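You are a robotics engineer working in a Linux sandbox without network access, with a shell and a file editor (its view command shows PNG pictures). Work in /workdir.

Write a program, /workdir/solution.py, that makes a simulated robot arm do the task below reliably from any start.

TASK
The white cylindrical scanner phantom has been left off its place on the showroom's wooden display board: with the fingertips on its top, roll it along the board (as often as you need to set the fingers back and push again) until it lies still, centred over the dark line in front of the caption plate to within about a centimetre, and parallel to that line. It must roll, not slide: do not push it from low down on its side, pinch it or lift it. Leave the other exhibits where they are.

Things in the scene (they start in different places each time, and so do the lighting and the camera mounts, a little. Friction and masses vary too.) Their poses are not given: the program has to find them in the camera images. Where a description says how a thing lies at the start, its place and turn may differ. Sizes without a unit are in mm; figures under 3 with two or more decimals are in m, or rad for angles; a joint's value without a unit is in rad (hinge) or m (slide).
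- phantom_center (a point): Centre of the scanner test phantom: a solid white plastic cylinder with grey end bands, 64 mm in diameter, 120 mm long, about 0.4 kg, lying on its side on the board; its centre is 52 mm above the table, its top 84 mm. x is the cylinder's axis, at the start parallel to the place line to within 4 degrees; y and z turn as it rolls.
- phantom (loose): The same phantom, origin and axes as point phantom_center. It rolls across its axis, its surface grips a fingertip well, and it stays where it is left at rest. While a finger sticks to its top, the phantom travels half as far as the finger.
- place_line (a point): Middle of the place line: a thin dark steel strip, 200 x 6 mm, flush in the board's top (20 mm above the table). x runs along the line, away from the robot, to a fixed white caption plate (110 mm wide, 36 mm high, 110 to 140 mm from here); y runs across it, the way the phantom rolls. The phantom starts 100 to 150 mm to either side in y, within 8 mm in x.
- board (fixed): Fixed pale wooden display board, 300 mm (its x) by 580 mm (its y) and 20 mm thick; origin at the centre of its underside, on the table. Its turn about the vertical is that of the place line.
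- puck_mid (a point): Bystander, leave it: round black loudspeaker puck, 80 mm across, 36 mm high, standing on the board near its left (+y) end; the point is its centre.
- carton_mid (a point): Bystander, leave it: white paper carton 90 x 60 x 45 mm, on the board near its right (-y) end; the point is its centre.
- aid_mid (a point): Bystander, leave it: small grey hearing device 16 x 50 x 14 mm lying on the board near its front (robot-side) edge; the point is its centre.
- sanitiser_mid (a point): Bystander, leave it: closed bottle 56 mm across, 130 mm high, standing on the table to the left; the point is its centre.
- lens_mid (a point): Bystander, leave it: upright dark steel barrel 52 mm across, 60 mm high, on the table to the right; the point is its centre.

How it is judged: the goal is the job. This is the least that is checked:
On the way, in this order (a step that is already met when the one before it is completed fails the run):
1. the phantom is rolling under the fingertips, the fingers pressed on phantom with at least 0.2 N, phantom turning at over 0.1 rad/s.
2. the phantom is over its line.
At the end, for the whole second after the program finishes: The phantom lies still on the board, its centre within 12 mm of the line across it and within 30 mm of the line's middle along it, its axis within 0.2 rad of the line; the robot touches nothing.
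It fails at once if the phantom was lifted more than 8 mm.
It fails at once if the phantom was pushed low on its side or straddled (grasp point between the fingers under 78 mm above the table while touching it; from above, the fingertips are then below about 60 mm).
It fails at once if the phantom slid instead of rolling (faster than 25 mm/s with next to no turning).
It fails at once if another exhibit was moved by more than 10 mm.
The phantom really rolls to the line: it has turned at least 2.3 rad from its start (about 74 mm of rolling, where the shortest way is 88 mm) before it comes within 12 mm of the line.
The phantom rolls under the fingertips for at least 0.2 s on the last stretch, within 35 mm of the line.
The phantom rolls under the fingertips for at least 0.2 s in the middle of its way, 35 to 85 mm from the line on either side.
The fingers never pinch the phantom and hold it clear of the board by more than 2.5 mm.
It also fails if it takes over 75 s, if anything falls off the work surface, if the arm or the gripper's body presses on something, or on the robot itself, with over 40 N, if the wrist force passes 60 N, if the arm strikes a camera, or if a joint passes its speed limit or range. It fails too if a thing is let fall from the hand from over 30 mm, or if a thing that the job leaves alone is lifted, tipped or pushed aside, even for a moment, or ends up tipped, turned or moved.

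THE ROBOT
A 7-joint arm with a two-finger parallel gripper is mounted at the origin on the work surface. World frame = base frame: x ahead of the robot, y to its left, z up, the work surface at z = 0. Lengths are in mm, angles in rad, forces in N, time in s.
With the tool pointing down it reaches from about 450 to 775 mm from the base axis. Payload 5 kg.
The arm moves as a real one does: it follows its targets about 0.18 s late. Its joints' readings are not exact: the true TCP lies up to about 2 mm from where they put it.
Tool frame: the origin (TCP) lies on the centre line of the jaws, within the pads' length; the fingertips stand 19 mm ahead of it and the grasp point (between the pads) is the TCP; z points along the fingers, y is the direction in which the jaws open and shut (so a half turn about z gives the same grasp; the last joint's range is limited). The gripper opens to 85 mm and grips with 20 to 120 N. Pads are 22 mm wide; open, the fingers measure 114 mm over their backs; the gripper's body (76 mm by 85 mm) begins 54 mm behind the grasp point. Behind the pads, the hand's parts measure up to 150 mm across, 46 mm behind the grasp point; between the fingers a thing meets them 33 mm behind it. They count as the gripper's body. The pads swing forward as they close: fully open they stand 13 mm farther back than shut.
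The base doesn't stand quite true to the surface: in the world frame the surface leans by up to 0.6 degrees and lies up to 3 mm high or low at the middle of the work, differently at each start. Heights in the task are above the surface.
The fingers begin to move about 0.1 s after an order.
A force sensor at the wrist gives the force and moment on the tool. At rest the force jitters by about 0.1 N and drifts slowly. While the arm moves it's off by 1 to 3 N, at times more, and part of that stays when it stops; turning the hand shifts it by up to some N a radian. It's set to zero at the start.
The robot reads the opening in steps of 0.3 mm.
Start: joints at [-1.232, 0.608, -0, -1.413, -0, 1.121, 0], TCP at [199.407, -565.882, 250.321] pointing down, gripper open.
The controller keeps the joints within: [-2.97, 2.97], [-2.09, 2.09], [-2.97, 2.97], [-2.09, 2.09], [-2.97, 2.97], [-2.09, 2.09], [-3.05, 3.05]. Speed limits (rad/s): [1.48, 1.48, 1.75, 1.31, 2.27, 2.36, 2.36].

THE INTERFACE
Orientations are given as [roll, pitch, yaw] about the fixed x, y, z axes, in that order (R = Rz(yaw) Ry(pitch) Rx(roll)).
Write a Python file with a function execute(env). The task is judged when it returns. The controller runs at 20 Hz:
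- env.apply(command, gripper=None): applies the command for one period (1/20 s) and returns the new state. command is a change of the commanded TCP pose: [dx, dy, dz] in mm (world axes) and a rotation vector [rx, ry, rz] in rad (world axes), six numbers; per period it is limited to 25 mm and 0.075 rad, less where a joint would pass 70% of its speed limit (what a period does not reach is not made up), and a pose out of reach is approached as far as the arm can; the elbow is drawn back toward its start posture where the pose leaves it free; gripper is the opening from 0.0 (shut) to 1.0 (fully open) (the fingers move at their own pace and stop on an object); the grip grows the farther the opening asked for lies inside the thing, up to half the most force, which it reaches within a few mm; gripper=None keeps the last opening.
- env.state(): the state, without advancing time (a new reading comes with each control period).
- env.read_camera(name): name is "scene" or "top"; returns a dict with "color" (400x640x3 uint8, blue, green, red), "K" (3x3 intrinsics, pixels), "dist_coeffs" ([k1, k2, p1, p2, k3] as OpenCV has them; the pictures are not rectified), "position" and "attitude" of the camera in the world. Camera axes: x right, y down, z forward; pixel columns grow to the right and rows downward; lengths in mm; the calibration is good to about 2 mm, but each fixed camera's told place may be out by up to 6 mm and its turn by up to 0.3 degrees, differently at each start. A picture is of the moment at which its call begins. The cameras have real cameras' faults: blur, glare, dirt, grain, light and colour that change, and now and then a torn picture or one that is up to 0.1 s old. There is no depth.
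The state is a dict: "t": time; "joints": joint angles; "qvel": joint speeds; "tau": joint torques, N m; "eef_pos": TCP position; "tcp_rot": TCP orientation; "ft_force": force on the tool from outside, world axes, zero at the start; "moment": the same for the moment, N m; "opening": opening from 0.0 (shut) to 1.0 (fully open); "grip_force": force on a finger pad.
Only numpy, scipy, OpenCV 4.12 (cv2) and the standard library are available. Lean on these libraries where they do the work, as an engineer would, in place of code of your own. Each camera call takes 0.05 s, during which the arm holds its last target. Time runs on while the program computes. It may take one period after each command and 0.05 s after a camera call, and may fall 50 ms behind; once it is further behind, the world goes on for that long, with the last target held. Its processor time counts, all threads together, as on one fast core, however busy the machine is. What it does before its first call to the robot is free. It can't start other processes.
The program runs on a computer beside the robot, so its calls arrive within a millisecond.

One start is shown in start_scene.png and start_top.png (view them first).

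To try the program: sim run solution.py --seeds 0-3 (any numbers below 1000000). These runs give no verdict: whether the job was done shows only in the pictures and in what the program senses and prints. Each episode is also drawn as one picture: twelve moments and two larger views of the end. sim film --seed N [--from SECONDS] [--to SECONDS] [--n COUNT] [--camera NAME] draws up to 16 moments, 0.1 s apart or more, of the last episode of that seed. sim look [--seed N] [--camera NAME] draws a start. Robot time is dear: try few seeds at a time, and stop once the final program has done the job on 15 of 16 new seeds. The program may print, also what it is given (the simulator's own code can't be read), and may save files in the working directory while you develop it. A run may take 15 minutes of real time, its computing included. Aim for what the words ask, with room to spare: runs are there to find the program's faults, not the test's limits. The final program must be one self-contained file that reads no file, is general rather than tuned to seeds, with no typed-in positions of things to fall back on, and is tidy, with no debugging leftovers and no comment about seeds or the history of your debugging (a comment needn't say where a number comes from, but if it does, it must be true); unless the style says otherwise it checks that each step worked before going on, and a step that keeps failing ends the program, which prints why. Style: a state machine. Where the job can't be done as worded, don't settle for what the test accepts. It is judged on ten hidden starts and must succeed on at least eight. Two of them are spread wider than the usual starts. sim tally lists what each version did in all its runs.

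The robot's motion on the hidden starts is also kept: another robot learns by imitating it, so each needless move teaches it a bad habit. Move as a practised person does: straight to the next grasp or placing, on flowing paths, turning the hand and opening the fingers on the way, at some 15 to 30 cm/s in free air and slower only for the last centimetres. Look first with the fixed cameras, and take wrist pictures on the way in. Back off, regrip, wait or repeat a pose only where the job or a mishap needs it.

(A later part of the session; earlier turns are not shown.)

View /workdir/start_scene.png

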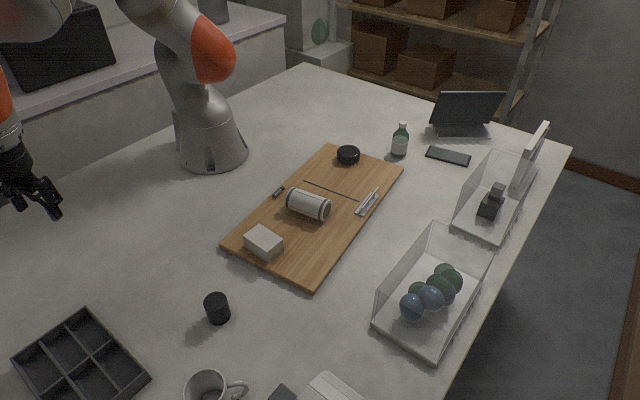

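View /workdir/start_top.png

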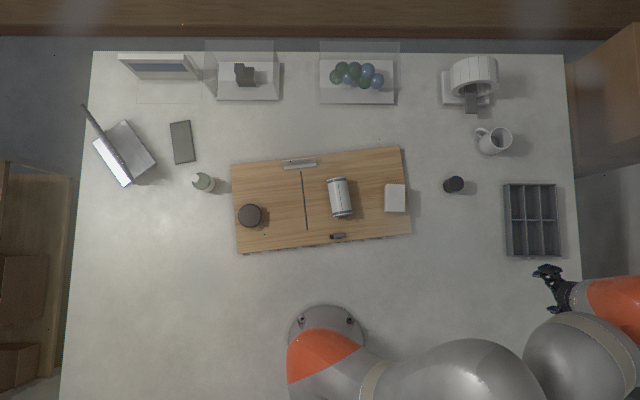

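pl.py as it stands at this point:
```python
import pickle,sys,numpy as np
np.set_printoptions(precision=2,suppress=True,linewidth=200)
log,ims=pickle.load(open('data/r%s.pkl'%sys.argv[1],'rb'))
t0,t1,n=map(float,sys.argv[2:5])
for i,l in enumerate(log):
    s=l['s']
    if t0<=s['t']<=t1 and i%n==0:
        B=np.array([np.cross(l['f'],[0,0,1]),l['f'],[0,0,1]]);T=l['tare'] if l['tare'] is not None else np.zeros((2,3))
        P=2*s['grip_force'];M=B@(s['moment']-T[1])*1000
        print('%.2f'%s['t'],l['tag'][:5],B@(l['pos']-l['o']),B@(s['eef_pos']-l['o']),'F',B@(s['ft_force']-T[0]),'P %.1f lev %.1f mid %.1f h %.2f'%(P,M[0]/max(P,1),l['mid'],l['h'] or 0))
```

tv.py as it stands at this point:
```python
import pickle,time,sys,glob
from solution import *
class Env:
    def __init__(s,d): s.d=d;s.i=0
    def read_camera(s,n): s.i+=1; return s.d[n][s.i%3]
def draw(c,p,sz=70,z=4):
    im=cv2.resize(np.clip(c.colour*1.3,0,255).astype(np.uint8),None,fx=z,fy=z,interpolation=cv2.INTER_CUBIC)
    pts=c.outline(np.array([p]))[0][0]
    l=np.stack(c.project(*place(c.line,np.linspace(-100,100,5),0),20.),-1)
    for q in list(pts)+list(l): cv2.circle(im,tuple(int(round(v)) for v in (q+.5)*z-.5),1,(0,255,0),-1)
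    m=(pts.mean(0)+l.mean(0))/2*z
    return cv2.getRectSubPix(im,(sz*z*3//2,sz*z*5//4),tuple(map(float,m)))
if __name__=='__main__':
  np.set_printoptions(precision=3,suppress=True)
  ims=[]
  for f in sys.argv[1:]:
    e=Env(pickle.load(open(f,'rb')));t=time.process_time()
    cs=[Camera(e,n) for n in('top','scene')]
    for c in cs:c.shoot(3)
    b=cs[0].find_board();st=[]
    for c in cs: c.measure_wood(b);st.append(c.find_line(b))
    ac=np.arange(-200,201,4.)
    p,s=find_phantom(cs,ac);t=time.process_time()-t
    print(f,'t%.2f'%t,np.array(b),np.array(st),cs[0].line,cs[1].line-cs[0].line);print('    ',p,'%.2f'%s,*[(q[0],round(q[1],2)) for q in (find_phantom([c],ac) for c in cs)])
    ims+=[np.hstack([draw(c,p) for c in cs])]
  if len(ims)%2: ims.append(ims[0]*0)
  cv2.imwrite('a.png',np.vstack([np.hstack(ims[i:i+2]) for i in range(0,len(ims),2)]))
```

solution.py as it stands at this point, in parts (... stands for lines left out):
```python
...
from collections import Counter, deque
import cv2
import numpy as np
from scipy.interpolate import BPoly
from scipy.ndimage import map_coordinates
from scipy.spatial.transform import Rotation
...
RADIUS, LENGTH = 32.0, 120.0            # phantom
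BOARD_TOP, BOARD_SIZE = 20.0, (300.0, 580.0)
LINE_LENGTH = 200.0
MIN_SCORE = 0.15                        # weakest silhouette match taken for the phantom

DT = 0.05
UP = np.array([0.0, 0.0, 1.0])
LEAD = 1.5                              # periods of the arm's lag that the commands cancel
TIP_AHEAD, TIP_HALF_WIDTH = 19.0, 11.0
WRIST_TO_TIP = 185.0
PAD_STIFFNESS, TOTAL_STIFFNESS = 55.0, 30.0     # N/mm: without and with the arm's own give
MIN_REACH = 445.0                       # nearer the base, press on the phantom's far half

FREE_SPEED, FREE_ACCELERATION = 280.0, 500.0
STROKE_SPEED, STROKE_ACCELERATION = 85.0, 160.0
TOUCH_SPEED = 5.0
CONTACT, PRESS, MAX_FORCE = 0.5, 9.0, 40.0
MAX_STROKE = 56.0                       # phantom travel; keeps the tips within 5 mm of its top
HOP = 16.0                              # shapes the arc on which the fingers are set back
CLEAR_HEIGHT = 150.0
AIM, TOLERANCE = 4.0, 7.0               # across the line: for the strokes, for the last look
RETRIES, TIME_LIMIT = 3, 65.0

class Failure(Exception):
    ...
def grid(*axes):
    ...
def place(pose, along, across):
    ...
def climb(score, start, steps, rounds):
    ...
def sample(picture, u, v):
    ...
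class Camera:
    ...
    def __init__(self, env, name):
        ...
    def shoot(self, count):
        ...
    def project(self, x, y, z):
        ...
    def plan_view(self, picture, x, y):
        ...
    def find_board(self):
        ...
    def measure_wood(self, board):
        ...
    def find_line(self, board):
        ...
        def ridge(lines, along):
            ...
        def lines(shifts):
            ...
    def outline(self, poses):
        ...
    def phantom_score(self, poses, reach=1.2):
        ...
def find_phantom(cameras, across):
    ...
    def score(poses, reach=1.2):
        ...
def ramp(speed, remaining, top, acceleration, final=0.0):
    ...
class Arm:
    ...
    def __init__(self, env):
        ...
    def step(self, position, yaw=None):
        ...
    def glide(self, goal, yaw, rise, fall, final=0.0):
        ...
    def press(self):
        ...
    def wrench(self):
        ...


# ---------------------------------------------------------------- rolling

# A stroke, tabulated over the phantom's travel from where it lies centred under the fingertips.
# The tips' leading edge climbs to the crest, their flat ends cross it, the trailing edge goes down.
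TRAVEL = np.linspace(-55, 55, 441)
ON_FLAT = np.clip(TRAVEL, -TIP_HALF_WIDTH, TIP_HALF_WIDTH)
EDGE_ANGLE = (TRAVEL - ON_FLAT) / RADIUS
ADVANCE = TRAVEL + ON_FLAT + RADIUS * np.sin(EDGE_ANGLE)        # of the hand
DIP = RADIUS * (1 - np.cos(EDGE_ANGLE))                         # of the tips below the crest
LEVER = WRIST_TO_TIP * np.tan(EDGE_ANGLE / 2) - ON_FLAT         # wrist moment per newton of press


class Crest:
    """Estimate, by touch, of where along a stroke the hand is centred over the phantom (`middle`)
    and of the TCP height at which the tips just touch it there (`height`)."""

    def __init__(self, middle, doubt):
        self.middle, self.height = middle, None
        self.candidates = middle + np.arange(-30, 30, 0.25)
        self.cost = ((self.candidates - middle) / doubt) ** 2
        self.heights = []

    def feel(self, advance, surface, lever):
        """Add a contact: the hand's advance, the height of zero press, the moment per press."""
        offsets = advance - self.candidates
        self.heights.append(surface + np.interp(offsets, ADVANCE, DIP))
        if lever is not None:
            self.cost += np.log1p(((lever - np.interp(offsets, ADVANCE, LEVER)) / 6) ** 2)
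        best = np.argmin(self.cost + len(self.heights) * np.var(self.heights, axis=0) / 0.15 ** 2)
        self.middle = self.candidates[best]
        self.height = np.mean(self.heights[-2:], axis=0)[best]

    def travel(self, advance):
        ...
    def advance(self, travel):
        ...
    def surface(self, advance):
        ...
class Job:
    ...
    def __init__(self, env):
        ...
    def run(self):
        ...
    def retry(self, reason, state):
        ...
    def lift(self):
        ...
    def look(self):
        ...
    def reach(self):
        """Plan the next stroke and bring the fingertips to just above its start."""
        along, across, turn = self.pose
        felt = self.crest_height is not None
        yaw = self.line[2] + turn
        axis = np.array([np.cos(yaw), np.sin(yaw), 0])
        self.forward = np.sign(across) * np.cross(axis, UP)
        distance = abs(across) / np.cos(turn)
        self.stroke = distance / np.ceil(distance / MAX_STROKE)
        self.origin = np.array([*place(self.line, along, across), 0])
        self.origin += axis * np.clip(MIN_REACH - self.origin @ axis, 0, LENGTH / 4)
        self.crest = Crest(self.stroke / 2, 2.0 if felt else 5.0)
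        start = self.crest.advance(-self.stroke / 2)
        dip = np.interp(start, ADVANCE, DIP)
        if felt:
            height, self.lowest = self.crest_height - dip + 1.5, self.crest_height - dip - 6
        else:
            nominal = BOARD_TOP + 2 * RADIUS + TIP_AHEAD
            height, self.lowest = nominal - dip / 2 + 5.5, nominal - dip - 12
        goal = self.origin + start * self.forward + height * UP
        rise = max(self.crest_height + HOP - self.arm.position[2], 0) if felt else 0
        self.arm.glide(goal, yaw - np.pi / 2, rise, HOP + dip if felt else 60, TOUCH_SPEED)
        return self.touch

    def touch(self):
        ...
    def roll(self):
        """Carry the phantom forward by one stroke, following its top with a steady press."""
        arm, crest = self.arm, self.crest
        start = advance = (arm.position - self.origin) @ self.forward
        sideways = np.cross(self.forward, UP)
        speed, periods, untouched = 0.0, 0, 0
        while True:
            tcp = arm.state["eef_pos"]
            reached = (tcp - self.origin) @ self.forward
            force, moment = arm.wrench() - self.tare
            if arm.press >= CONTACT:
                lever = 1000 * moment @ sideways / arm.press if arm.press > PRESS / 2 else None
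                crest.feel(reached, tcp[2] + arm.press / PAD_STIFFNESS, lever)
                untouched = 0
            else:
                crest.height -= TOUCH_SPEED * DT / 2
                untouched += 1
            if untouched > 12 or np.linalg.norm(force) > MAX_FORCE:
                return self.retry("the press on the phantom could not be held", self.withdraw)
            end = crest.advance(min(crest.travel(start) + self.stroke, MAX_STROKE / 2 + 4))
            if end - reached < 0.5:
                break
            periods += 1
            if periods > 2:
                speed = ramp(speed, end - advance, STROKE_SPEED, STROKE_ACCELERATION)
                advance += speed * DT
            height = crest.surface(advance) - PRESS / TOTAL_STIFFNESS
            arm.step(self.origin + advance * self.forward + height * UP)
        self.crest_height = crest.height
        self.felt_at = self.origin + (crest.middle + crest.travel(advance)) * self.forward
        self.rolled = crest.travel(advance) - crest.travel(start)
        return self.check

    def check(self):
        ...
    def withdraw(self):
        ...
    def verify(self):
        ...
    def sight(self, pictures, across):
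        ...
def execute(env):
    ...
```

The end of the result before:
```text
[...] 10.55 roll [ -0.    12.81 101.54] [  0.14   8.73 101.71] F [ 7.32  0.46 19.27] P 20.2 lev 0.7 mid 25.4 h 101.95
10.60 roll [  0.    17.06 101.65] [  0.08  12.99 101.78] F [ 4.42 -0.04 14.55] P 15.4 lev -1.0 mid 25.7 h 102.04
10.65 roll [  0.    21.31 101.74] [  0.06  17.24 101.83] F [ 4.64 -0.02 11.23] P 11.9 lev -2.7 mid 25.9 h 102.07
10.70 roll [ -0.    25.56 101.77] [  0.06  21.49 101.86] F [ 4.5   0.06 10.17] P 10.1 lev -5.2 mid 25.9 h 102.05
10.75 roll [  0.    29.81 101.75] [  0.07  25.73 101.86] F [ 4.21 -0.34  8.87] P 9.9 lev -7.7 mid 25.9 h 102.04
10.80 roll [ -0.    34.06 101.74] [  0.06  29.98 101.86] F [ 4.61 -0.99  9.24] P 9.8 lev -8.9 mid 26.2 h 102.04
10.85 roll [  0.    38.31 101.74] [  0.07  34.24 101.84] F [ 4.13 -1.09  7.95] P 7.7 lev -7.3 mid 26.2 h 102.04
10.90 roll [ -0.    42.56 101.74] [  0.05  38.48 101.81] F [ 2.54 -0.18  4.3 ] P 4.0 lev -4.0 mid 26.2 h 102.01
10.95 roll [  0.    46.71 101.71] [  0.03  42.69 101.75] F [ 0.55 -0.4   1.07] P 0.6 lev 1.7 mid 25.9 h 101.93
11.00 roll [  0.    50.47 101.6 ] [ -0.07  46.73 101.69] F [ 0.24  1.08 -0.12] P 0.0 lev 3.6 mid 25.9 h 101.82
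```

```bash
cd /workdir; cat > fit.py <<'E'
import pickle,sys,numpy as np,cv2,itertools
from scipy.optimize import least_squares
np.set_printoptions(precision=3,suppress=True,linewidth=200)
S=[]
for key in sys.argv[1:]:
  log,ims=pickle.load(open('data/r%s.pkl'%key,'rb'))
  for t,g in itertools.groupby(log,lambda l:l['tag']):
    if t!='roll':continue
    r=[]
    for l in g:
        s=l['s'];f=l['f'];P=2*s['grip_force']
        if P>1: r.append([(s['eef_pos']-l['o'])@f,s['eef_pos'][2],P,1000*(s['moment']-l['tare'][1])@np.cross(f,[0,0,1])/P,l['mid'],(s['ft_force']-l['tare'][0])@f/P])
    S.append(np.array(r))
T=np.linspace(-60,60,961)
def tab(w,R,L,k):
    fl=np.clip(T,-w,w);a=(T-fl)/R
    return T+fl+R*np.sin(a),R*(1-np.cos(a)),L*np.tan(a/2)-fl
n=len(S)
def res(p,plot=False):
    w,R,L,k,l0=p[:5];A,D,V=tab(w,R,L,k);o=[]
    for i,s in enumerate(S):
        m,h,tl=p[5+3*i:8+3*i];u=s[:,0]-m
        o+=[(s[:,1]+s[:,2]/k-h+np.interp(u,A,D)-tl*u)/.05,(s[:,3]-np.interp(u,A,V)-l0)*s[:,2].clip(0,10)/10/3,[tl/.004]]
        if plot:
            c=[(255,0,0),(0,150,0),(0,0,255),(0,150,200),(200,0,200),(100,100,0)][i%6]
            for a,b,d in zip(u,s[:,1]+s[:,2]/k-h-tl*u,s[:,3]):
                cv2.circle(im,(int(700+a*11),int(50-b*70)),3,c,-1);cv2.circle(im,(int(700+a*11),int(750-d*4)),3,c,-1)
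    if plot:
        for a,b,d in zip(A,D,V): cv2.circle(im,(int(700+a*11),int(50+b*70)),0,(0,0,0));cv2.circle(im,(int(700+a*11),int(750-(d+l0)*4)),0,(0,0,0))
    return np.concatenate(o)
p=least_squares(res,[9,32,185,55,0]+[v for s in S for v in(s[-1,4],s[:,1].max(),0)],loss='soft_l1');print(p.x[:5],np.std(p.fun));print(p.x[5:].reshape(-1,3))
im=np.full((1050,1400,3),255,np.uint8);res(p.x,True);cv2.imwrite('a.png',im)
E
python3 fit.py 24972
```

View /workdir/a.png

```text
[  6.949  41.299 220.807  45.504  -4.263] 0.7090280179322215
[[ 36.292 102.072  -0.004]
 [ 22.645 102.082  -0.003]
 [ 24.797 101.963  -0.006]]
```

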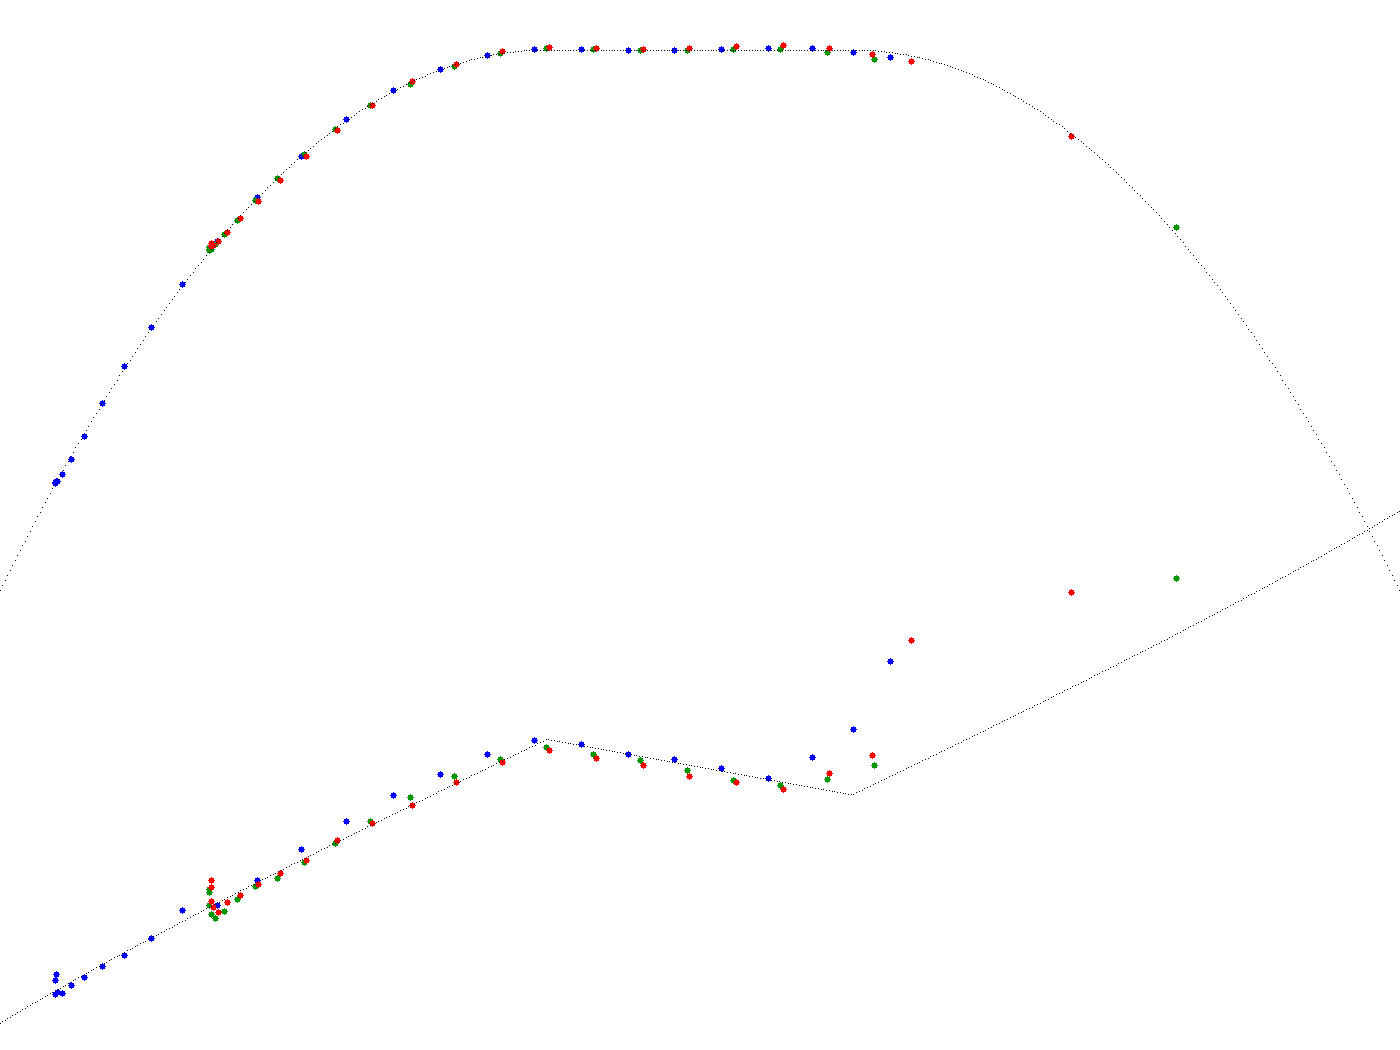

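```bash
cd /workdir; python3 - <<'E'
s=open('solution.py').read()
def R(a,b):
    global s
    assert a in s,a
    s=s.replace(a,b)
R('''TIP_AHEAD, TIP_HALF_WIDTH = 19.0, 11.0
WRIST_TO_TIP = 185.0
PAD_STIFFNESS, TOTAL_STIFFNESS = 55.0, 30.0 ''','''TIP_AHEAD = 19.0
TIP_HALF_FLAT, TIP_ROUNDING = 6.7, 9.0  # the fingertips' effective profile, fitted to measured strokes
WRIST_TO_TIP = 220.0                    # effective lever, from the same fit
ROLLING_LEVER = 4.0                     # the rolling resistance's share of moment per press
PAD_STIFFNESS, TOTAL_STIFFNESS = 46.0, 25.0 ''')
R('''ON_FLAT = np.clip(TRAVEL, -TIP_HALF_WIDTH, TIP_HALF_WIDTH)
EDGE_ANGLE = (TRAVEL - ON_FLAT) / RADIUS
ADVANCE = TRAVEL + ON_FLAT + RADIUS * np.sin(EDGE_ANGLE)        # of the hand
DIP = RADIUS * (1 - np.cos(EDGE_ANGLE))                         # of the tips below the crest
LEVER = WRIST_TO_TIP * np.tan(EDGE_ANGLE / 2) - ON_FLAT         # wrist moment per newton of press
''','''ON_FLAT = np.clip(TRAVEL, -TIP_HALF_FLAT, TIP_HALF_FLAT)
EDGE_RADIUS = RADIUS + TIP_ROUNDING
EDGE_ANGLE = (TRAVEL - ON_FLAT) / EDGE_RADIUS
ADVANCE = TRAVEL + ON_FLAT + EDGE_RADIUS * np.sin(EDGE_ANGLE)               # of the hand
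DIP = EDGE_RADIUS * (1 - np.cos(EDGE_ANGLE))                                # of the tips below the crest
LEVER = WRIST_TO_TIP * np.tan(EDGE_ANGLE / 2) - ON_FLAT - ROLLING_LEVER     # wrist moment per press
''')
R("TOUCH_SPEED = 5.0","TOUCH_SPEED = 9.0\nSIDE_GIVE = 0.02                        # mm per period and newton along the phantom's axis")
R("CONTACT, PRESS, MAX_FORCE = 0.5, 9.0","CONTACT, PRESS, MAX_FORCE = 0.5, 10.0")
R("2.0 if felt else 5.0","3.0 if felt else 10.0")
R("np.arange(-30, 30, 0.25)","np.arange(-36, 36, 0.25)")
R("self.cost += np.log1p(((lever - np.interp(offsets, ADVANCE, LEVER)) / 6) ** 2)","self.cost += 2 * np.log1p(((lever - np.interp(offsets, ADVANCE, LEVER)) / 6) ** 2)")
R("crest.height -= TOUCH_SPEED * DT / 2","crest.height -= TOUCH_SPEED * DT / 3")
R('''                untouched = 0
''','''                self.origin -= SIDE_GIVE * 1000 * (moment @ self.forward) / WRIST_TO_TIP * sideways
                untouched = 0
''')
R("if periods > 2:","if periods > 1:")
open('solution.py','w').write(s)
E
sim run dev.py --seeds 1-2; python3 pl.py 24972 5 10 1
```

```text
seed 1: ran (15.35 s)
  peaks (forces smoothed over 0.04 s; joint_speed as a share of its limit): {'wrist_N': 16.22, 'joint_speed': 0.38}
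  printed:
    look t0.30 [ -2.  134.5   0. ] [464.65 -16.95   0.18]
       roll 44.9/44.8 mid 33.9 h 101.7 land 11.5 press 3.7..10.7 touch 1.45s roll 1.65s
    check t7.20 [-1.5   88.899  0.025] [ 0.8 -4.6  0. ]
       roll 44.5/44.5 mid 22.5 h 101.6 land 9.5 press 5.1..13.8 touch 0.55s roll 1.65s
    check t10.25 [-0.5   41.661  0.045] [-0.5  2.6  0. ]
       roll 41.7/41.7 mid 23.4 h 101.6 land 10.3 press 5.3..15.4 touch 0.55s roll 1.60s
    check t13.30 [ 1.    -1.054  0.05 ] [ 0.  -0.2  0. ]
    Done: phantom +0.5 mm across and +0.5 mm along the line, turned +1.7 degrees.
    verify t14.05 [0.5  0.5  0.03] [0. 0. 0.]
    key 24972
seed 2: ran (15.15 s)
  peaks (forces smoothed over 0.04 s; joint_speed as a share of its limit): {'wrist_N': 9.99, 'joint_speed': 0.33}
  printed:
    look t0.30 [  2.   127.5   -0.05] [542.12 -53.32  -0.16]
       roll 42.6/42.6 mid 32.8 h 101.3 land 10.3 press 4.1..7.3 touch 1.45s roll 1.60s
    check t7.15 [-3.    84.429 -0.055] [-1.  -4.7  0. ]
       roll 42.3/42.3 mid 21.6 h 101.1 land 8.8 press 3.8..9.3 touch 0.55s roll 1.60s
    check t10.15 [-4.5   40.626 -0.05 ] [0.3 1.2 0. ]
       roll 40.7/40.7 mid 22.6 h 100.8 land 7.6 press 3.8..9.9 touch 0.55s roll 1.55s
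    check t13.10 [-6.    -1.572 -0.045] [0.1 0.4 0. ]
    Done: phantom -1.8 mm across and -6.5 mm along the line, turned -2.0 degrees.
    verify t13.85 [-6.5   -1.75  -0.035] [0. 0. 0.]
    key 24129
seed 1 drawn, picture: /workdir/pics/film_12_1.png
seed 2 drawn, picture: /workdir/pics/film_12_2.png
2 run
5.00 touch [ -0.   -22.03  98.49] [  0.   -22.04  98.91] F [0.3  0.31 0.43] P 0.0 lev 6.3 mid 22.4 h 0.00
5.05 touch [ -0.   -22.03  98.04] [  0.   -22.04  98.47] F [ 0.21 -0.14  0.4 ] P 0.0 lev 4.0 mid 22.4 h 0.00
5.10 touch [ -0.   -22.03  97.59] [  0.   -22.04  98.02] F [-0.21 -0.46  0.08] P 0.0 lev 1.3 mid 22.4 h 0.00
5.15 touch [ -0.   -22.03  97.14] [  0.   -22.03  97.56] F [-0.25 -0.23  0.73] P 0.0 lev 6.3 mid 22.4 h 0.00
5.20 touch [ -0.   -22.03  96.69] [  0.   -22.04  97.12] F [-0.15 -0.46  0.47] P 0.0 lev 3.0 mid 22.4 h 0.00
5.25 touch [ -0.   -22.03  96.24] [  0.   -22.03  96.67] F [-0.09 -0.66 -0.04] P 0.0 lev 2.4 mid 22.4 h 0.00
5.30 touch [ -0.   -22.03  95.79] [ -0.01 -22.04  96.23] F [ 0.35 -1.15  3.94] P 3.6 lev -49.6 mid 22.4 h 0.00
5.35 roll [ -0.01 -22.03  95.34] [ -0.07 -22.13  95.88] F [ 2.   -3.08 11.42] P 11.5 lev -56.0 mid 22.4 h 99.28
5.40 roll [ -0.04 -22.03  95.9 ] [ -0.11 -22.23  95.87] F [ 2.15 -3.1  10.69] P 10.5 lev -59.7 mid 32.4 h 101.48
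5.45 roll [ -0.04 -21.63  95.94] [ -0.12 -22.02  96.  ] F [ 1.99 -2.36  8.47] P 8.4 lev -58.7 mid 33.7 h 101.74
5.50 roll [ -0.03 -20.83  96.08] [ -0.14 -21.59  96.11] F [ 1.77 -2.5   8.79] P 8.9 lev -60.0 mid 34.2 h 101.89
5.55 roll [ -0.03 -19.63  96.41] [ -0.16 -20.77  96.32] F [ 1.06 -2.79  9.39] P 9.4 lev -58.3 mid 34.7 h 102.04
5.60 roll [ -0.03 -18.03  96.83] [ -0.18 -19.56  96.65] F [ 1.66 -3.46  8.99] P 9.5 lev -56.0 mid 34.9 h 102.10
5.65 roll [ -0.02 -16.03  97.33] [ -0.21 -17.94  97.08] F [ 0.91 -2.84  8.72] P 9.7 lev -53.6 mid 35.2 h 102.18
5.70 roll [ -0.02 -13.63  97.9 ] [ -0.23 -15.92  97.58] F [ 1.23 -2.42  9.05] P 9.7 lev -49.2 mid 35.2 h 102.19
5.75 roll [ -0.01 -10.83  98.51] [ -0.25 -13.5   98.15] F [ 0.25 -3.26  9.14] P 9.6 lev -45.0 mid 35.2 h 102.20
5.80 roll [-0.01 -7.63 99.14] [ -0.27 -10.68  98.75] F [ 0.21 -2.    8.76] P 9.4 lev -40.9 mid 35.2 h 102.21
5.85 roll [-0.01 -4.03 99.76] [-0.3  -7.42 99.37] F [ 0.36 -1.87  8.89] P 9.5 lev -37.7 mid 35.2 h 102.21
5.90 roll [ -0.    -0.03 100.35] [-0.33 -3.78 99.99] F [ 0.7  -2.64  9.77] P 10.2 lev -32.5 mid 35.2 h 102.20
5.95 roll [ -0.     4.22 100.86] [ -0.36   0.18 100.57] F [ 0.94 -1.86  9.86] P 10.7 lev -25.1 mid 35.2 h 102.21
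6.00 roll [  0.     8.47 101.27] [ -0.39   4.34 101.07] F [ 1.08 -0.24 10.72] P 10.5 lev -17.1 mid 35.2 h 102.22
6.05 roll [  0.    12.72 101.57] [ -0.4    8.59 101.46] F [-0.79  0.18 10.15] P 9.6 lev -10.5 mid 35.2 h 102.23
6.10 roll [  0.01  16.97 101.76] [ -0.4   12.86 101.74] F [-0.53 -0.69  7.79] P 8.1 lev -5.4 mid 35.2 h 102.21
6.15 roll [  0.02  21.22 101.81] [ -0.4   17.13 101.9 ] F [-1.44 -0.28  6.34] P 6.6 lev 2.4 mid 34.9 h 102.16
6.20 roll [  0.03  25.47 101.76] [ -0.41  21.39 101.94] F [-1.17 -0.84  6.01] P 5.9 lev 2.2 mid 34.9 h 102.12
6.25 roll [  0.04  29.72 101.72] [ -0.42  25.65 101.93] F [-2.01 -0.7   6.7 ] P 6.3 lev 0.9 mid 34.9 h 102.08
6.30 roll [  0.04  33.97 101.68] [ -0.42  29.89 101.92] F [-1.98  0.08  6.53] P 7.4 lev -2.6 mid 34.9 h 102.07
6.35 roll [  0.04  38.22 101.67] [ -0.42  34.15 101.9 ] F [-0.9   0.25  7.29] P 8.1 lev -3.6 mid 34.9 h 102.07
6.40 roll [  0.03  42.47 101.67] [ -0.41  38.4  101.9 ] F [-1.49 -0.83  8.7 ] P 8.4 lev -5.4 mid 34.7 h 102.08
6.45 roll [  0.03  46.65 101.68] [ -0.4   42.62 101.9 ] F [-1.79  0.42  7.69] P 8.4 lev -5.9 mid 34.7 h 102.08
6.50 roll [  0.03  50.44 101.66] [ -0.39  46.69 101.88] F [-1.52  1.18  6.56] P 7.2 lev -2.9 mid 34.7 h 102.08
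6.55 roll [  0.03  53.83 101.58] [ -0.37  50.43 101.82] F [-1.74 -0.39  5.63] P 5.4 lev 1.1 mid 34.7 h 102.06
6.60 roll [  0.03  56.82 101.43] [ -0.35  53.8  101.7 ] F [-1.79  0.65  3.52] P 4.2 lev 7.4 mid 34.7 h 102.00
6.65 roll [  0.04  59.41 101.21] [ -0.33  56.77 101.53] F [-1.99  0.99  3.58] P 3.7 lev 12.7 mid 34.7 h 101.93
6.70 roll [  0.04  61.6  100.97] [ -0.3   59.34 101.32] F [-0.73  1.82  3.93] P 3.7 lev 16.5 mid 34.4 h 101.88
6.75 roll [  0.04  63.39 100.74] [ -0.28  61.52 101.1 ] F [-2.12  1.09  3.79] P 3.9 lev 19.0 mid 34.4 h 101.83
6.80 roll [  0.04  64.78 100.55] [ -0.26  63.3  100.89] F [-1.77  0.63  3.14] P 4.3 lev 23.3 mid 34.4 h 101.78
6.85 roll [  0.04  65.77 100.4 ] [ -0.24  64.68 100.7 ] F [-1.67  0.55  3.91] P 4.6 lev 22.5 mid 34.2 h 101.76
6.90 roll [  0.03  66.37 100.27] [ -0.24  65.66 100.56] F [-1.51  1.19  4.35] P 5.1 lev 24.0 mid 34.2 h 101.72
6.95 roll [  0.03  66.57 100.21] [ -0.23  66.25 100.45] F [-1.2   0.94  5.49] P 5.7 lev 26.2 mid 33.9 h 101.71
7.00 check [  0.03  66.57 100.18] [ -0.23  66.52 100.39] F [-1.44  1.16  5.96] P 6.2 lev 23.9 mid 33.9 h 101.68
7.05 check [  0.03  66.57 100.48] [ -0.19  66.59 100.47] F [-1.57  1.09  3.75] P 4.4 lev 24.2 mid 33.9 h 101.68
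7.10 check [  0.03  66.57 101.18] [ -0.14  66.59 100.78] F [-0.57  0.3   0.19] P 0.4 lev 13.4 mid 33.9 h 101.68
7.15 check [  0.03  66.57 101.68] [ -0.01  66.54 101.21] F [ 0.14 -0.07  0.02] P 0.0 lev -0.8 mid 33.9 h 101.68
7.25 reach [  0.57  16.27 101.68] [  0.55  16.27 101.65] F [ 0.36  0.37 -0.6 ] P 0.0 lev -0.2 mid 22.2 h 0.00
7.30 reach [  0.56  16.19 102.92] [  0.6   16.23 102.15] F [ 0.5   0.9  -1.37] P 0.0 lev 6.1 mid 22.2 h 0.00
7.35 reach [  0.53  15.54 105.33] [  0.62  15.95 103.55] F [ 1.01  1.34 -0.85] P 0.0 lev 30.8 mid 22.2 h 0.00
7.40 reach [  0.42  13.47 108.43] [  0.56  14.91 105.85] F [ 0.35  1.97 -0.74] P 0.0 lev 59.9 mid 22.2 h 0.00
7.45 reach [  0.23   9.47 111.39] [  0.37  12.44 108.62] F [-0.01  1.58  0.59] P 0.0 lev 67.5 mid 22.2 h 0.00
7.50 reach [  0.02   3.62 113.54] [  0.11   8.38 111.21] F [0.25 2.3  1.33] P 0.0 lev 75.8 mid 22.2 h 0.00
7.55 reach [ -0.13  -3.8  114.43] [ -0.18   2.59 113.04] F [0.78 2.04 0.81] P 0.0 lev 43.1 mid 22.2 h 0.00
7.60 reach [ -0.17 -10.87 113.68] [ -0.42  -4.18 113.67] F [ 0.14 -0.04  0.45] P 0.0 lev -24.0 mid 22.2 h 0.00
7.65 reach [ -0.12 -16.35 111.62] [ -0.48 -10.6  112.92] F [0.7  0.16 1.02] P 0.0 lev -61.7 mid 22.2 h 0.00
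7.70 reach [ -0.05 -19.89 108.68] [ -0.41 -15.71 110.99] F [ 0.37 -0.57  0.8 ] P 0.0 lev -81.9 mid 22.2 h 0.00
7.75 reach [ -0.01 -21.46 105.71] [ -0.29 -19.08 108.41] F [0.58 0.07 0.8 ] P 0.0 lev -70.0 mid 22.2 h 0.00
7.80 reach [ -0.   -21.84 103.63] [ -0.14 -20.83 105.9 ] F [ 0.67 -0.34  0.02] P 0.0 lev -40.2 mid 22.2 h 0.00
7.85 touch [ -0.   -21.86 102.97] [ -0.02 -21.52 104.16] F [ 0.55 -0.67 -0.94] P 0.0 lev -22.7 mid 22.2 h 0.00
7.90 touch [ -0.   -21.86 102.52] [  0.02 -21.78 103.19] F [ 0.19  0.36 -0.46] P 0.0 lev -13.7 mid 22.2 h 0.00
7.95 touch [ -0.   -21.86 102.07] [  0.01 -21.86 102.57] F [-0.3   0.68 -0.01] P 0.0 lev 3.6 mid 22.2 h 0.00
8.00 touch [ -0.   -21.86 101.62] [  0.01 -21.87 102.07] F [-0.07  0.44  0.28] P 0.0 lev 1.3 mid 22.2 h 0.00
8.05 touch [ -0.   -21.86 101.17] [ -0.   -21.87 101.6 ] F [ 0.21  0.14 -0.07] P 0.0 lev 5.4 mid 22.2 h 0.00
8.10 touch [ -0.   -21.86 100.72] [ -0.01 -21.87 101.15] F [0.23 0.34 0.4 ] P 0.0 lev 2.7 mid 22.2 h 0.00
8.15 touch [ -0.   -21.86 100.27] [  0.   -21.87 100.7 ] F [-0.15  0.38  0.29] P 0.0 lev 4.7 mid 22.2 h 0.00
8.20 touch [ -0.   -21.86  99.82] [ -0.   -21.87 100.25] F [-0.25 -0.1  -0.13] P 0.0 lev 8.1 mid 22.2 h 0.00
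8.25 touch [ -0.   -21.86  99.37] [  0.   -21.87  99.79] F [ 0.37  0.02 -0.08] P 0.0 lev -0.4 mid 22.2 h 0.00
8.30 touch [ -0.   -21.86  98.92] [ -0.01 -21.86  99.35] F [0.37 0.17 0.34] P 0.0 lev -1.0 mid 22.2 h 0.00
8.35 touch [ -0.   -21.86  98.47] [ -0.01 -21.87  98.91] F [ 0.59 -0.01  2.51] P 2.6 lev -28.4 mid 22.2 h 0.00
8.40 roll [ -0.   -21.86  98.02] [ -0.05 -21.92  98.54] F [ 1.1  -1.72  9.14] P 9.4 lev -36.7 mid 22.2 h 101.87
8.45 roll [ -0.02 -21.86  98.56] [ -0.09 -21.96  98.51] F [ 1.39 -2.13  8.74] P 9.2 lev -40.4 mid 21.2 h 101.57
8.50 roll [ -0.03 -21.46  98.53] [ -0.09 -21.75  98.61] F [ 1.4  -1.73  7.73] P 7.7 lev -40.9 mid 21.7 h 101.55
8.55 roll [ -0.03 -20.66  98.56] [ -0.11 -21.33  98.66] F [ 1.73 -2.41  8.6 ] P 8.7 lev -41.2 mid 22.2 h 101.65
8.60 roll [ -0.03 -19.46  98.78] [ -0.12 -20.52  98.78] F [ 1.88 -2.94  8.99] P 9.5 lev -39.6 mid 22.5 h 101.71
8.65 roll [ -0.03 -17.86  99.07] [ -0.15 -19.31  99.  ] F [ 1.21 -2.55  8.75] P 9.3 lev -46.3 mid 22.7 h 101.74
8.70 roll [ -0.02 -15.86  99.39] [ -0.18 -17.7   99.28] F [ 1.39 -2.22  9.44] P 10.3 lev -39.6 mid 23.0 h 101.78
8.75 roll [ -0.03 -13.46  99.75] [ -0.19 -15.69  99.61] F [ 1.24 -2.53 11.1 ] P 11.5 lev -35.7 mid 23.5 h 101.87
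8.80 roll [ -0.03 -10.66 100.15] [ -0.2  -13.27  99.99] F [ 1.97 -2.25 12.03] P 12.6 lev -31.0 mid 23.7 h 101.93
8.85 roll [ -0.04  -7.46 100.56] [ -0.21 -10.45 100.39] F [ 2.25 -1.85 13.21] P 13.3 lev -26.4 mid 23.7 h 101.96
8.90 roll [ -0.05  -3.86 100.94] [ -0.22  -7.21 100.79] F [ 3.32 -1.64 12.7 ] P 13.8 lev -21.6 mid 24.0 h 102.02
8.95 roll [ -0.05   0.14 101.29] [ -0.23  -3.58 101.15] F [ 3.44 -1.89 12.88] P 13.8 lev -16.2 mid 24.0 h 102.05
9.00 roll [ -0.06   4.39 101.53] [ -0.23   0.4  101.46] F [ 3.4  -0.71 12.64] P 13.3 lev -9.4 mid 24.2 h 102.09
9.05 roll [ -0.06   8.64 101.67] [ -0.22   4.58 101.68] F [ 2.4  -0.39 11.9 ] P 12.4 lev -3.2 mid 24.2 h 102.09
9.10 roll [ -0.07  12.89 101.69] [ -0.2    8.82 101.79] F [ 3.77  0.35 11.48] P 12.0 lev 1.1 mid 24.2 h 102.08
9.15 roll [ -0.07  17.14 101.68] [ -0.19  13.08 101.83] F [ 3.18  0.   11.82] P 11.4 lev 1.4 mid 24.2 h 102.07
9.20 roll [ -0.07  21.39 101.67] [ -0.18  17.33 101.83] F [ 2.75 -0.35 11.81] P 11.4 lev -1.4 mid 24.2 h 102.07
9.25 roll [ -0.07  25.64 101.67] [ -0.18  21.58 101.83] F [ 2.86 -0.31 11.49] P 11.5 lev -3.6 mid 24.2 h 102.08
9.30 roll [ -0.07  29.89 101.68] [ -0.18  25.83 101.83] F [ 2.82 -0.73 11.23] P 11.5 lev -5.9 mid 24.2 h 102.08
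9.35 roll [ -0.07  34.14 101.68] [ -0.17  30.08 101.83] F [ 3.96  0.3  11.31] P 11.4 lev -8.0 mid 24.2 h 102.08
9.40 roll [ -0.07  38.39 101.68] [ -0.17  34.32 101.83] F [ 3.58 -0.53  9.32] P 10.4 lev -8.4 mid 24.2 h 102.08
9.45 roll [ -0.06  42.64 101.6 ] [ -0.17  38.58 101.78] F [ 2.94 -0.35  7.87] P 8.2 lev -4.1 mid 24.2 h 102.07
9.50 roll [ -0.05  46.79 101.41] [ -0.16  42.79 101.65] F [2.47 0.44 5.68] P 6.3 lev 3.0 mid 24.2 h 102.01
9.55 roll [ -0.05  50.55 101.1 ] [ -0.13  46.84 101.42] F [1.54 0.06 5.3 ] P 5.2 lev 9.1 mid 24.0 h 101.92
9.60 roll [ -0.04  53.91 100.69] [ -0.11  50.56 101.1 ] F [2.08 0.18 5.21] P 5.1 lev 15.8 mid 23.7 h 101.85
9.65 roll [ -0.04  56.87 100.26] [ -0.11  53.89 100.71] F [1.67 1.56 5.19] P 5.3 lev 22.1 mid 23.7 h 101.79
9.70 roll [-0.04 59.42 99.87] [ -0.1   56.84 100.32] F [1.38 1.18 5.74] P 5.5 lev 26.3 mid 23.5 h 101.75
9.75 roll [-0.03 61.58 99.47] [-0.09 59.39 99.93] F [1.97 1.12 6.2 ] P 5.7 lev 30.7 mid 23.2 h 101.72
9.80 roll [-0.03 63.34 99.12] [-0.08 61.53 99.56] F [2.26 1.95 6.73] P 6.2 lev 33.2 mid 23.2 h 101.67
9.85 roll [-0.03 64.7  98.84] [-0.08 63.29 99.23] F [1.94 1.82 6.43] P 6.6 lev 35.7 mid 23.0 h 101.66
9.90 roll [-0.03 65.66 98.62] [-0.1  64.65 98.97] F [1.13 1.59 5.81] P 6.4 lev 30.6 mid 22.7 h 101.66
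9.95 roll [-0.01 66.21 98.47] [-0.13 65.6  98.77] F [1.29 1.82 5.99] P 6.8 lev 38.2 mid 22.7 h 101.63
10.00 roll [-0.02 66.37 98.41] [-0.12 66.15 98.63] F [0.93 1.79 6.3 ] P 7.1 lev 37.1 mid 22.5 h 101.65
```

```bash
cd /workdir; python3 fit.py 24972 24129; cp a.png b.png
cat > tr.py <<'E'
from tv import *
import itertools
np.set_printoptions(precision=3,suppress=True)
class Q:
    def __init__(s,ims): s.ims=list(ims)
    def read_camera(s,n): return s.ims.pop(0)[2]
rows=[]
for key in sys.argv[1:]:
    log,ims=pickle.load(open('data/r%s.pkl'%key,'rb'));q=Q(ims)
    cs=[Camera(q,n) for n in('top','scene')]
    for c in cs:c.shoot(3)
    b=cs[0].find_board();st=[]
    for c in cs: c.measure_wood(b);st.append(c.find_line(b))
    ac=np.arange(-200,201,4.);p,s=find_phantom(cs,ac);r=[draw(cs[0],p,60,3),draw(cs[1],p,60,3)];c=cs[1];out=[s]
    while q.ims:
        c.shoot(1 if q.ims[0][0]=='check' else 3);c.measure_wood(b);p,s=find_phantom([c],ac);r.append(draw(c,p,60,3));out.append(s)
    print(key,'line',np.array(st),(cs[1].line-cs[0].line),'scores',np.array(out),p)
    r=(r[:5]+[r[0]*0]*6)[:5]+[r[-1]];rows.append(np.hstack(r))
cv2.imwrite('a.png',np.vstack(rows))
E
python3 tr.py 24972 24129
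```

View /workdir/b.png

View /workdir/a.png

View /workdir/pics/film_12_2.png

```text
[  6.21   38.785 225.908  63.712  -1.567] 0.5984570935732256
[[ 32.655 102.024  -0.   ]
 [ 22.424 101.977  -0.   ]
 [ 23.335 101.902  -0.001]
 [ 31.999 101.584  -0.002]
 [ 21.796 101.344  -0.001]
 [ 22.621 101.053  -0.001]]
24972 line [0.522 0.328] [  5.98  -10.877  -0.006] scores [0.439 0.342 0.258 0.258 0.396] [0.5  0.5  0.03]
24129 line [0.572 0.623] [-4.62   2.592  0.003] scores [0.456 0.399 0.364 0.356 0.436] [-6.5   -1.75  -0.035]
```

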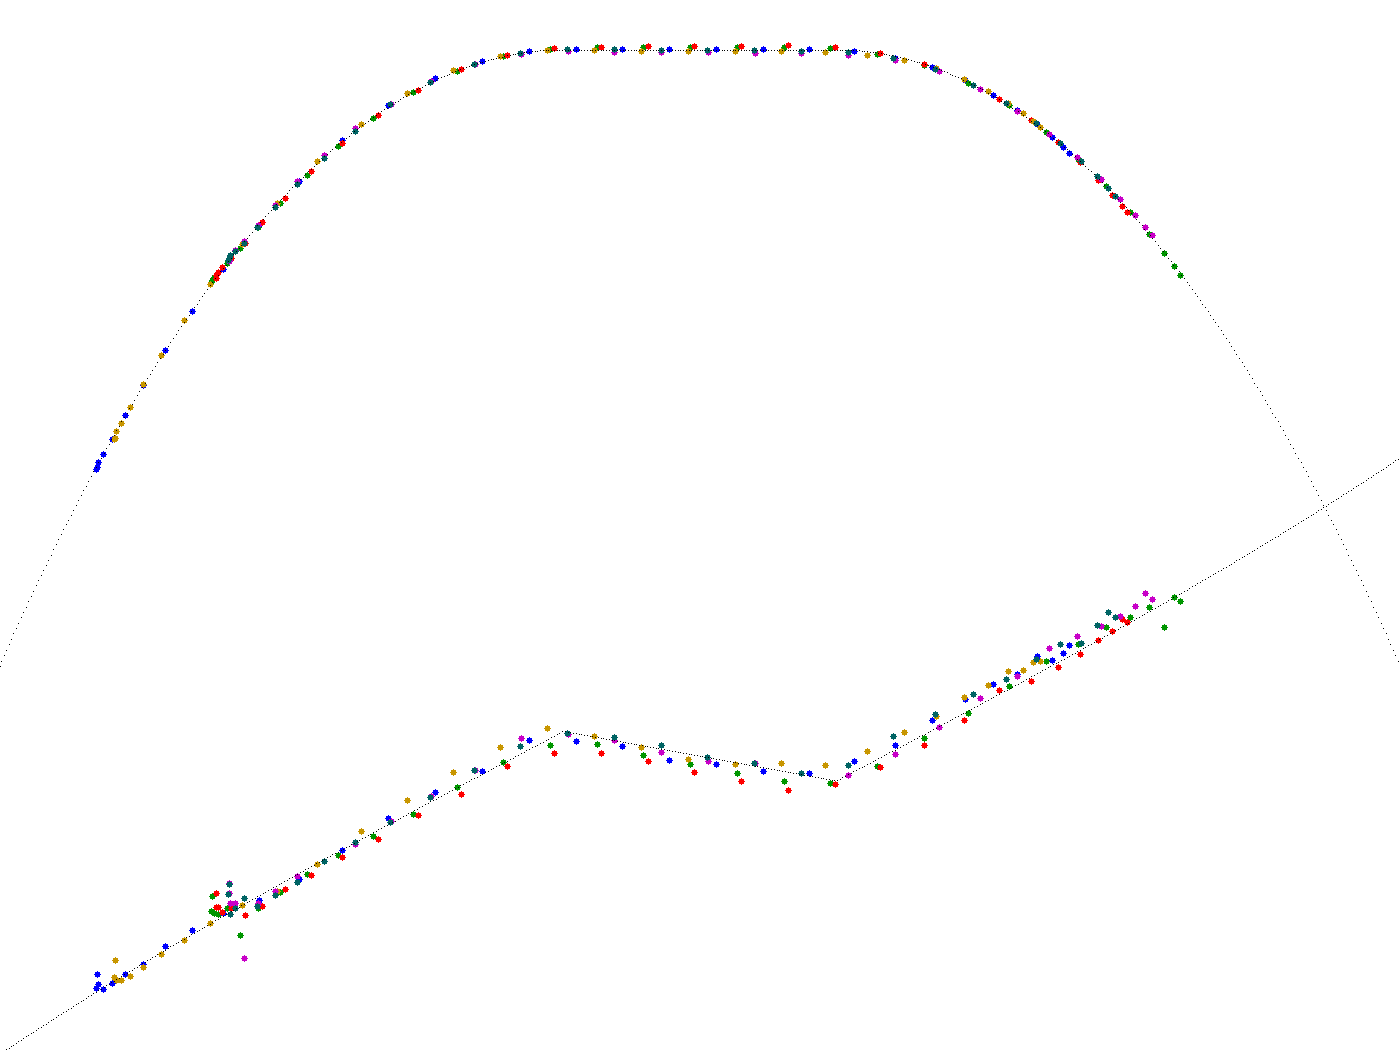

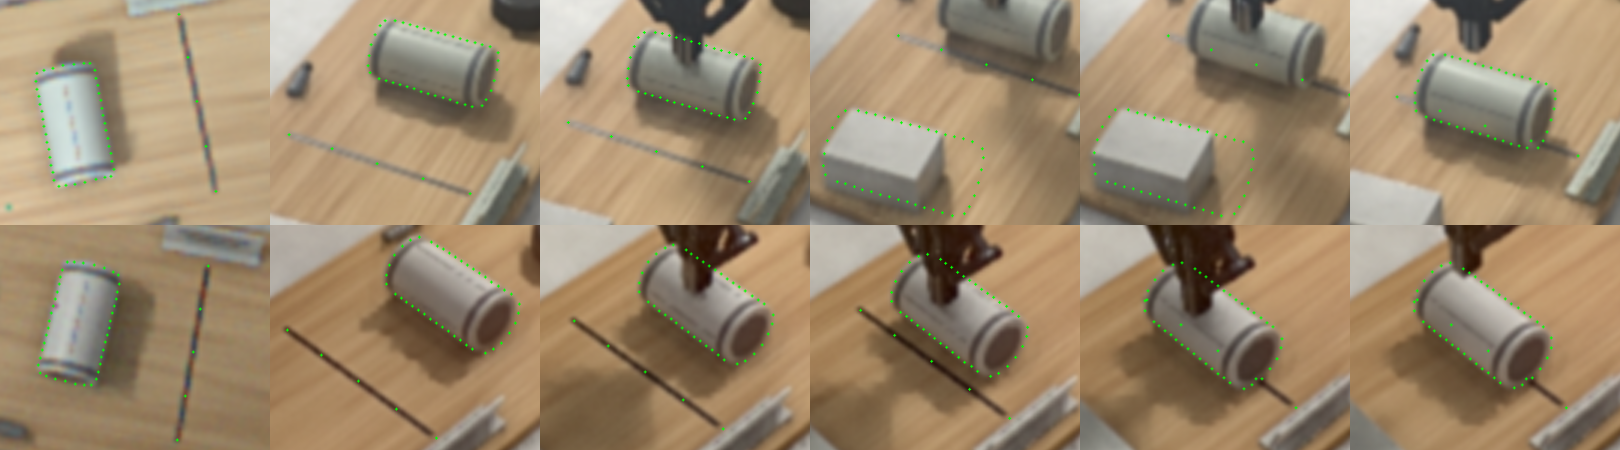

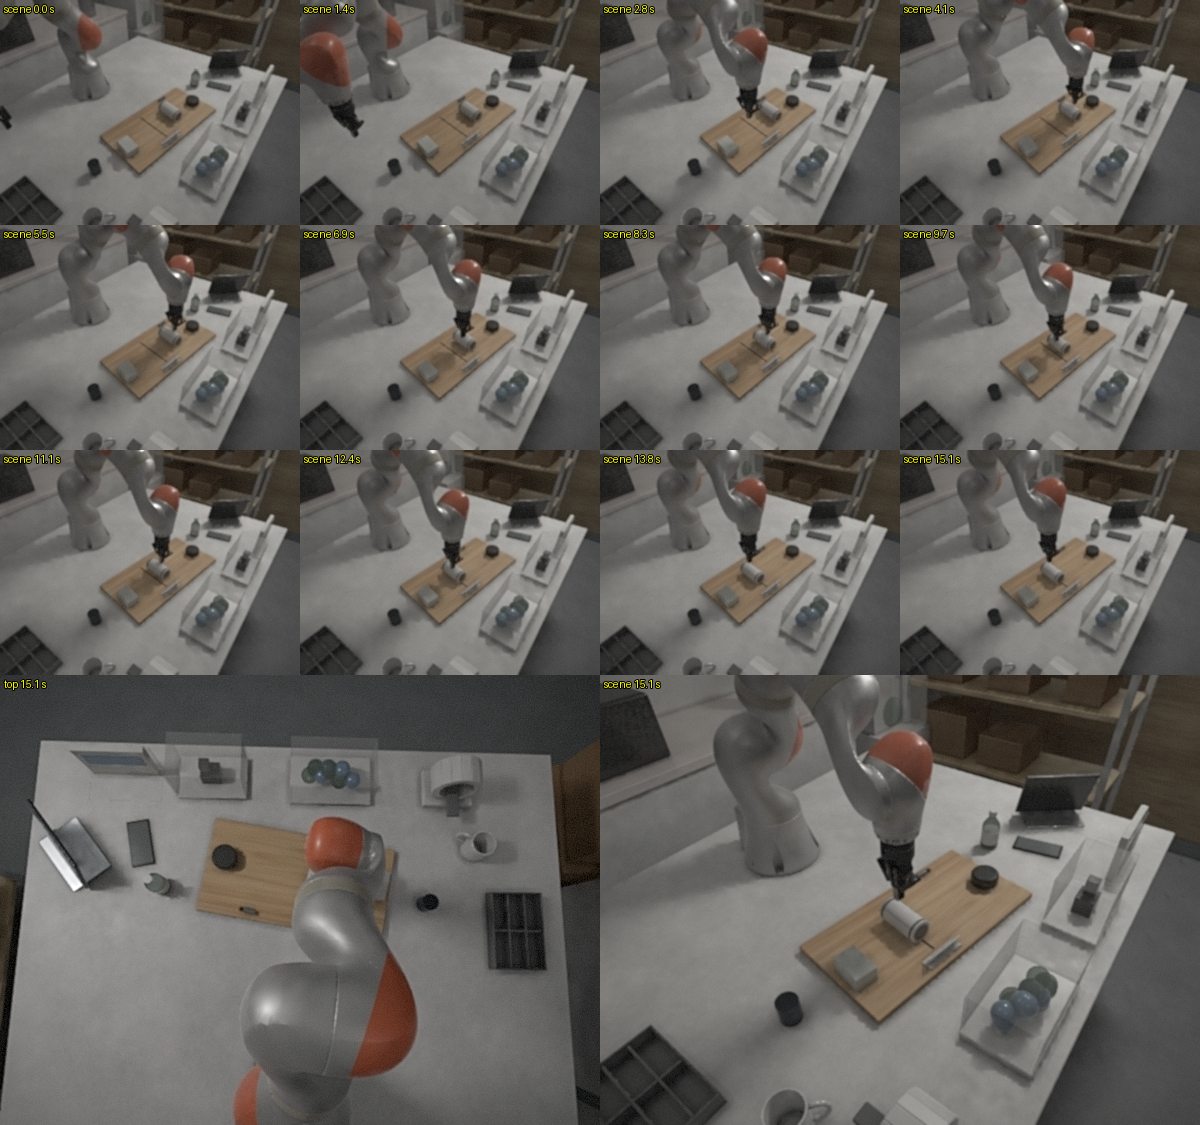

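```bash
cd /workdir; sim look --seed 100 --camera top; sim look --seed 100 --camera scene; ls pics; (time for s in $(seq 101 139); do for c in top scene; do echo $s $c; done; done | xargs -P3 -L1 sh -c 'sim look --seed $0 --camera $1' >/dev/null); python3 -c "
import cv2,glob
f=sorted(glob.glob('pics/*look*'));print(len(f),f[:3],cv2.imread(f[0]).shape)"; sim tally
```

```text
picture: /workdir/pics/look_1.png
picture: /workdir/pics/look_2.png
film_10_1.png
film_12_1.png
film_12_2.png
film_7_1.png
film_8_1.png
film_9_1.png
look_1.png
look_2.png
80 ['pics/look_1.png', 'pics/look_10.png', 'pics/look_11.png'] (400, 640, 3)
version 1, cap.py: 6 runs, on seeds 0-5; peak wrist force 0 N, highest fall 0 mm, largest shift of a thing to be left alone 0 mm
version 2, exp1.py: 1 runs, on seeds 1; peak wrist force 60 N, highest fall 0 mm, largest shift of a thing to be left alone 0 mm
version 3, exp1.py: 1 runs, on seeds 1; peak wrist force 19 N, highest fall 0 mm, largest shift of a thing to be left alone 0 mm
version 4, dev.py: 1 runs, on seeds 1; peak wrist force 2 N, highest fall 0 mm, largest shift of a thing to be left alone 0 mm
version 5, dev.py: 3 runs, on seeds 1-2; peak wrist force 28 N, highest fall 0 mm, largest shift of a thing to be left alone 0 mm
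The program as it stands hasn't run.

real	1m43.057s
user	0m3.450s
sys	0m0.775s
```

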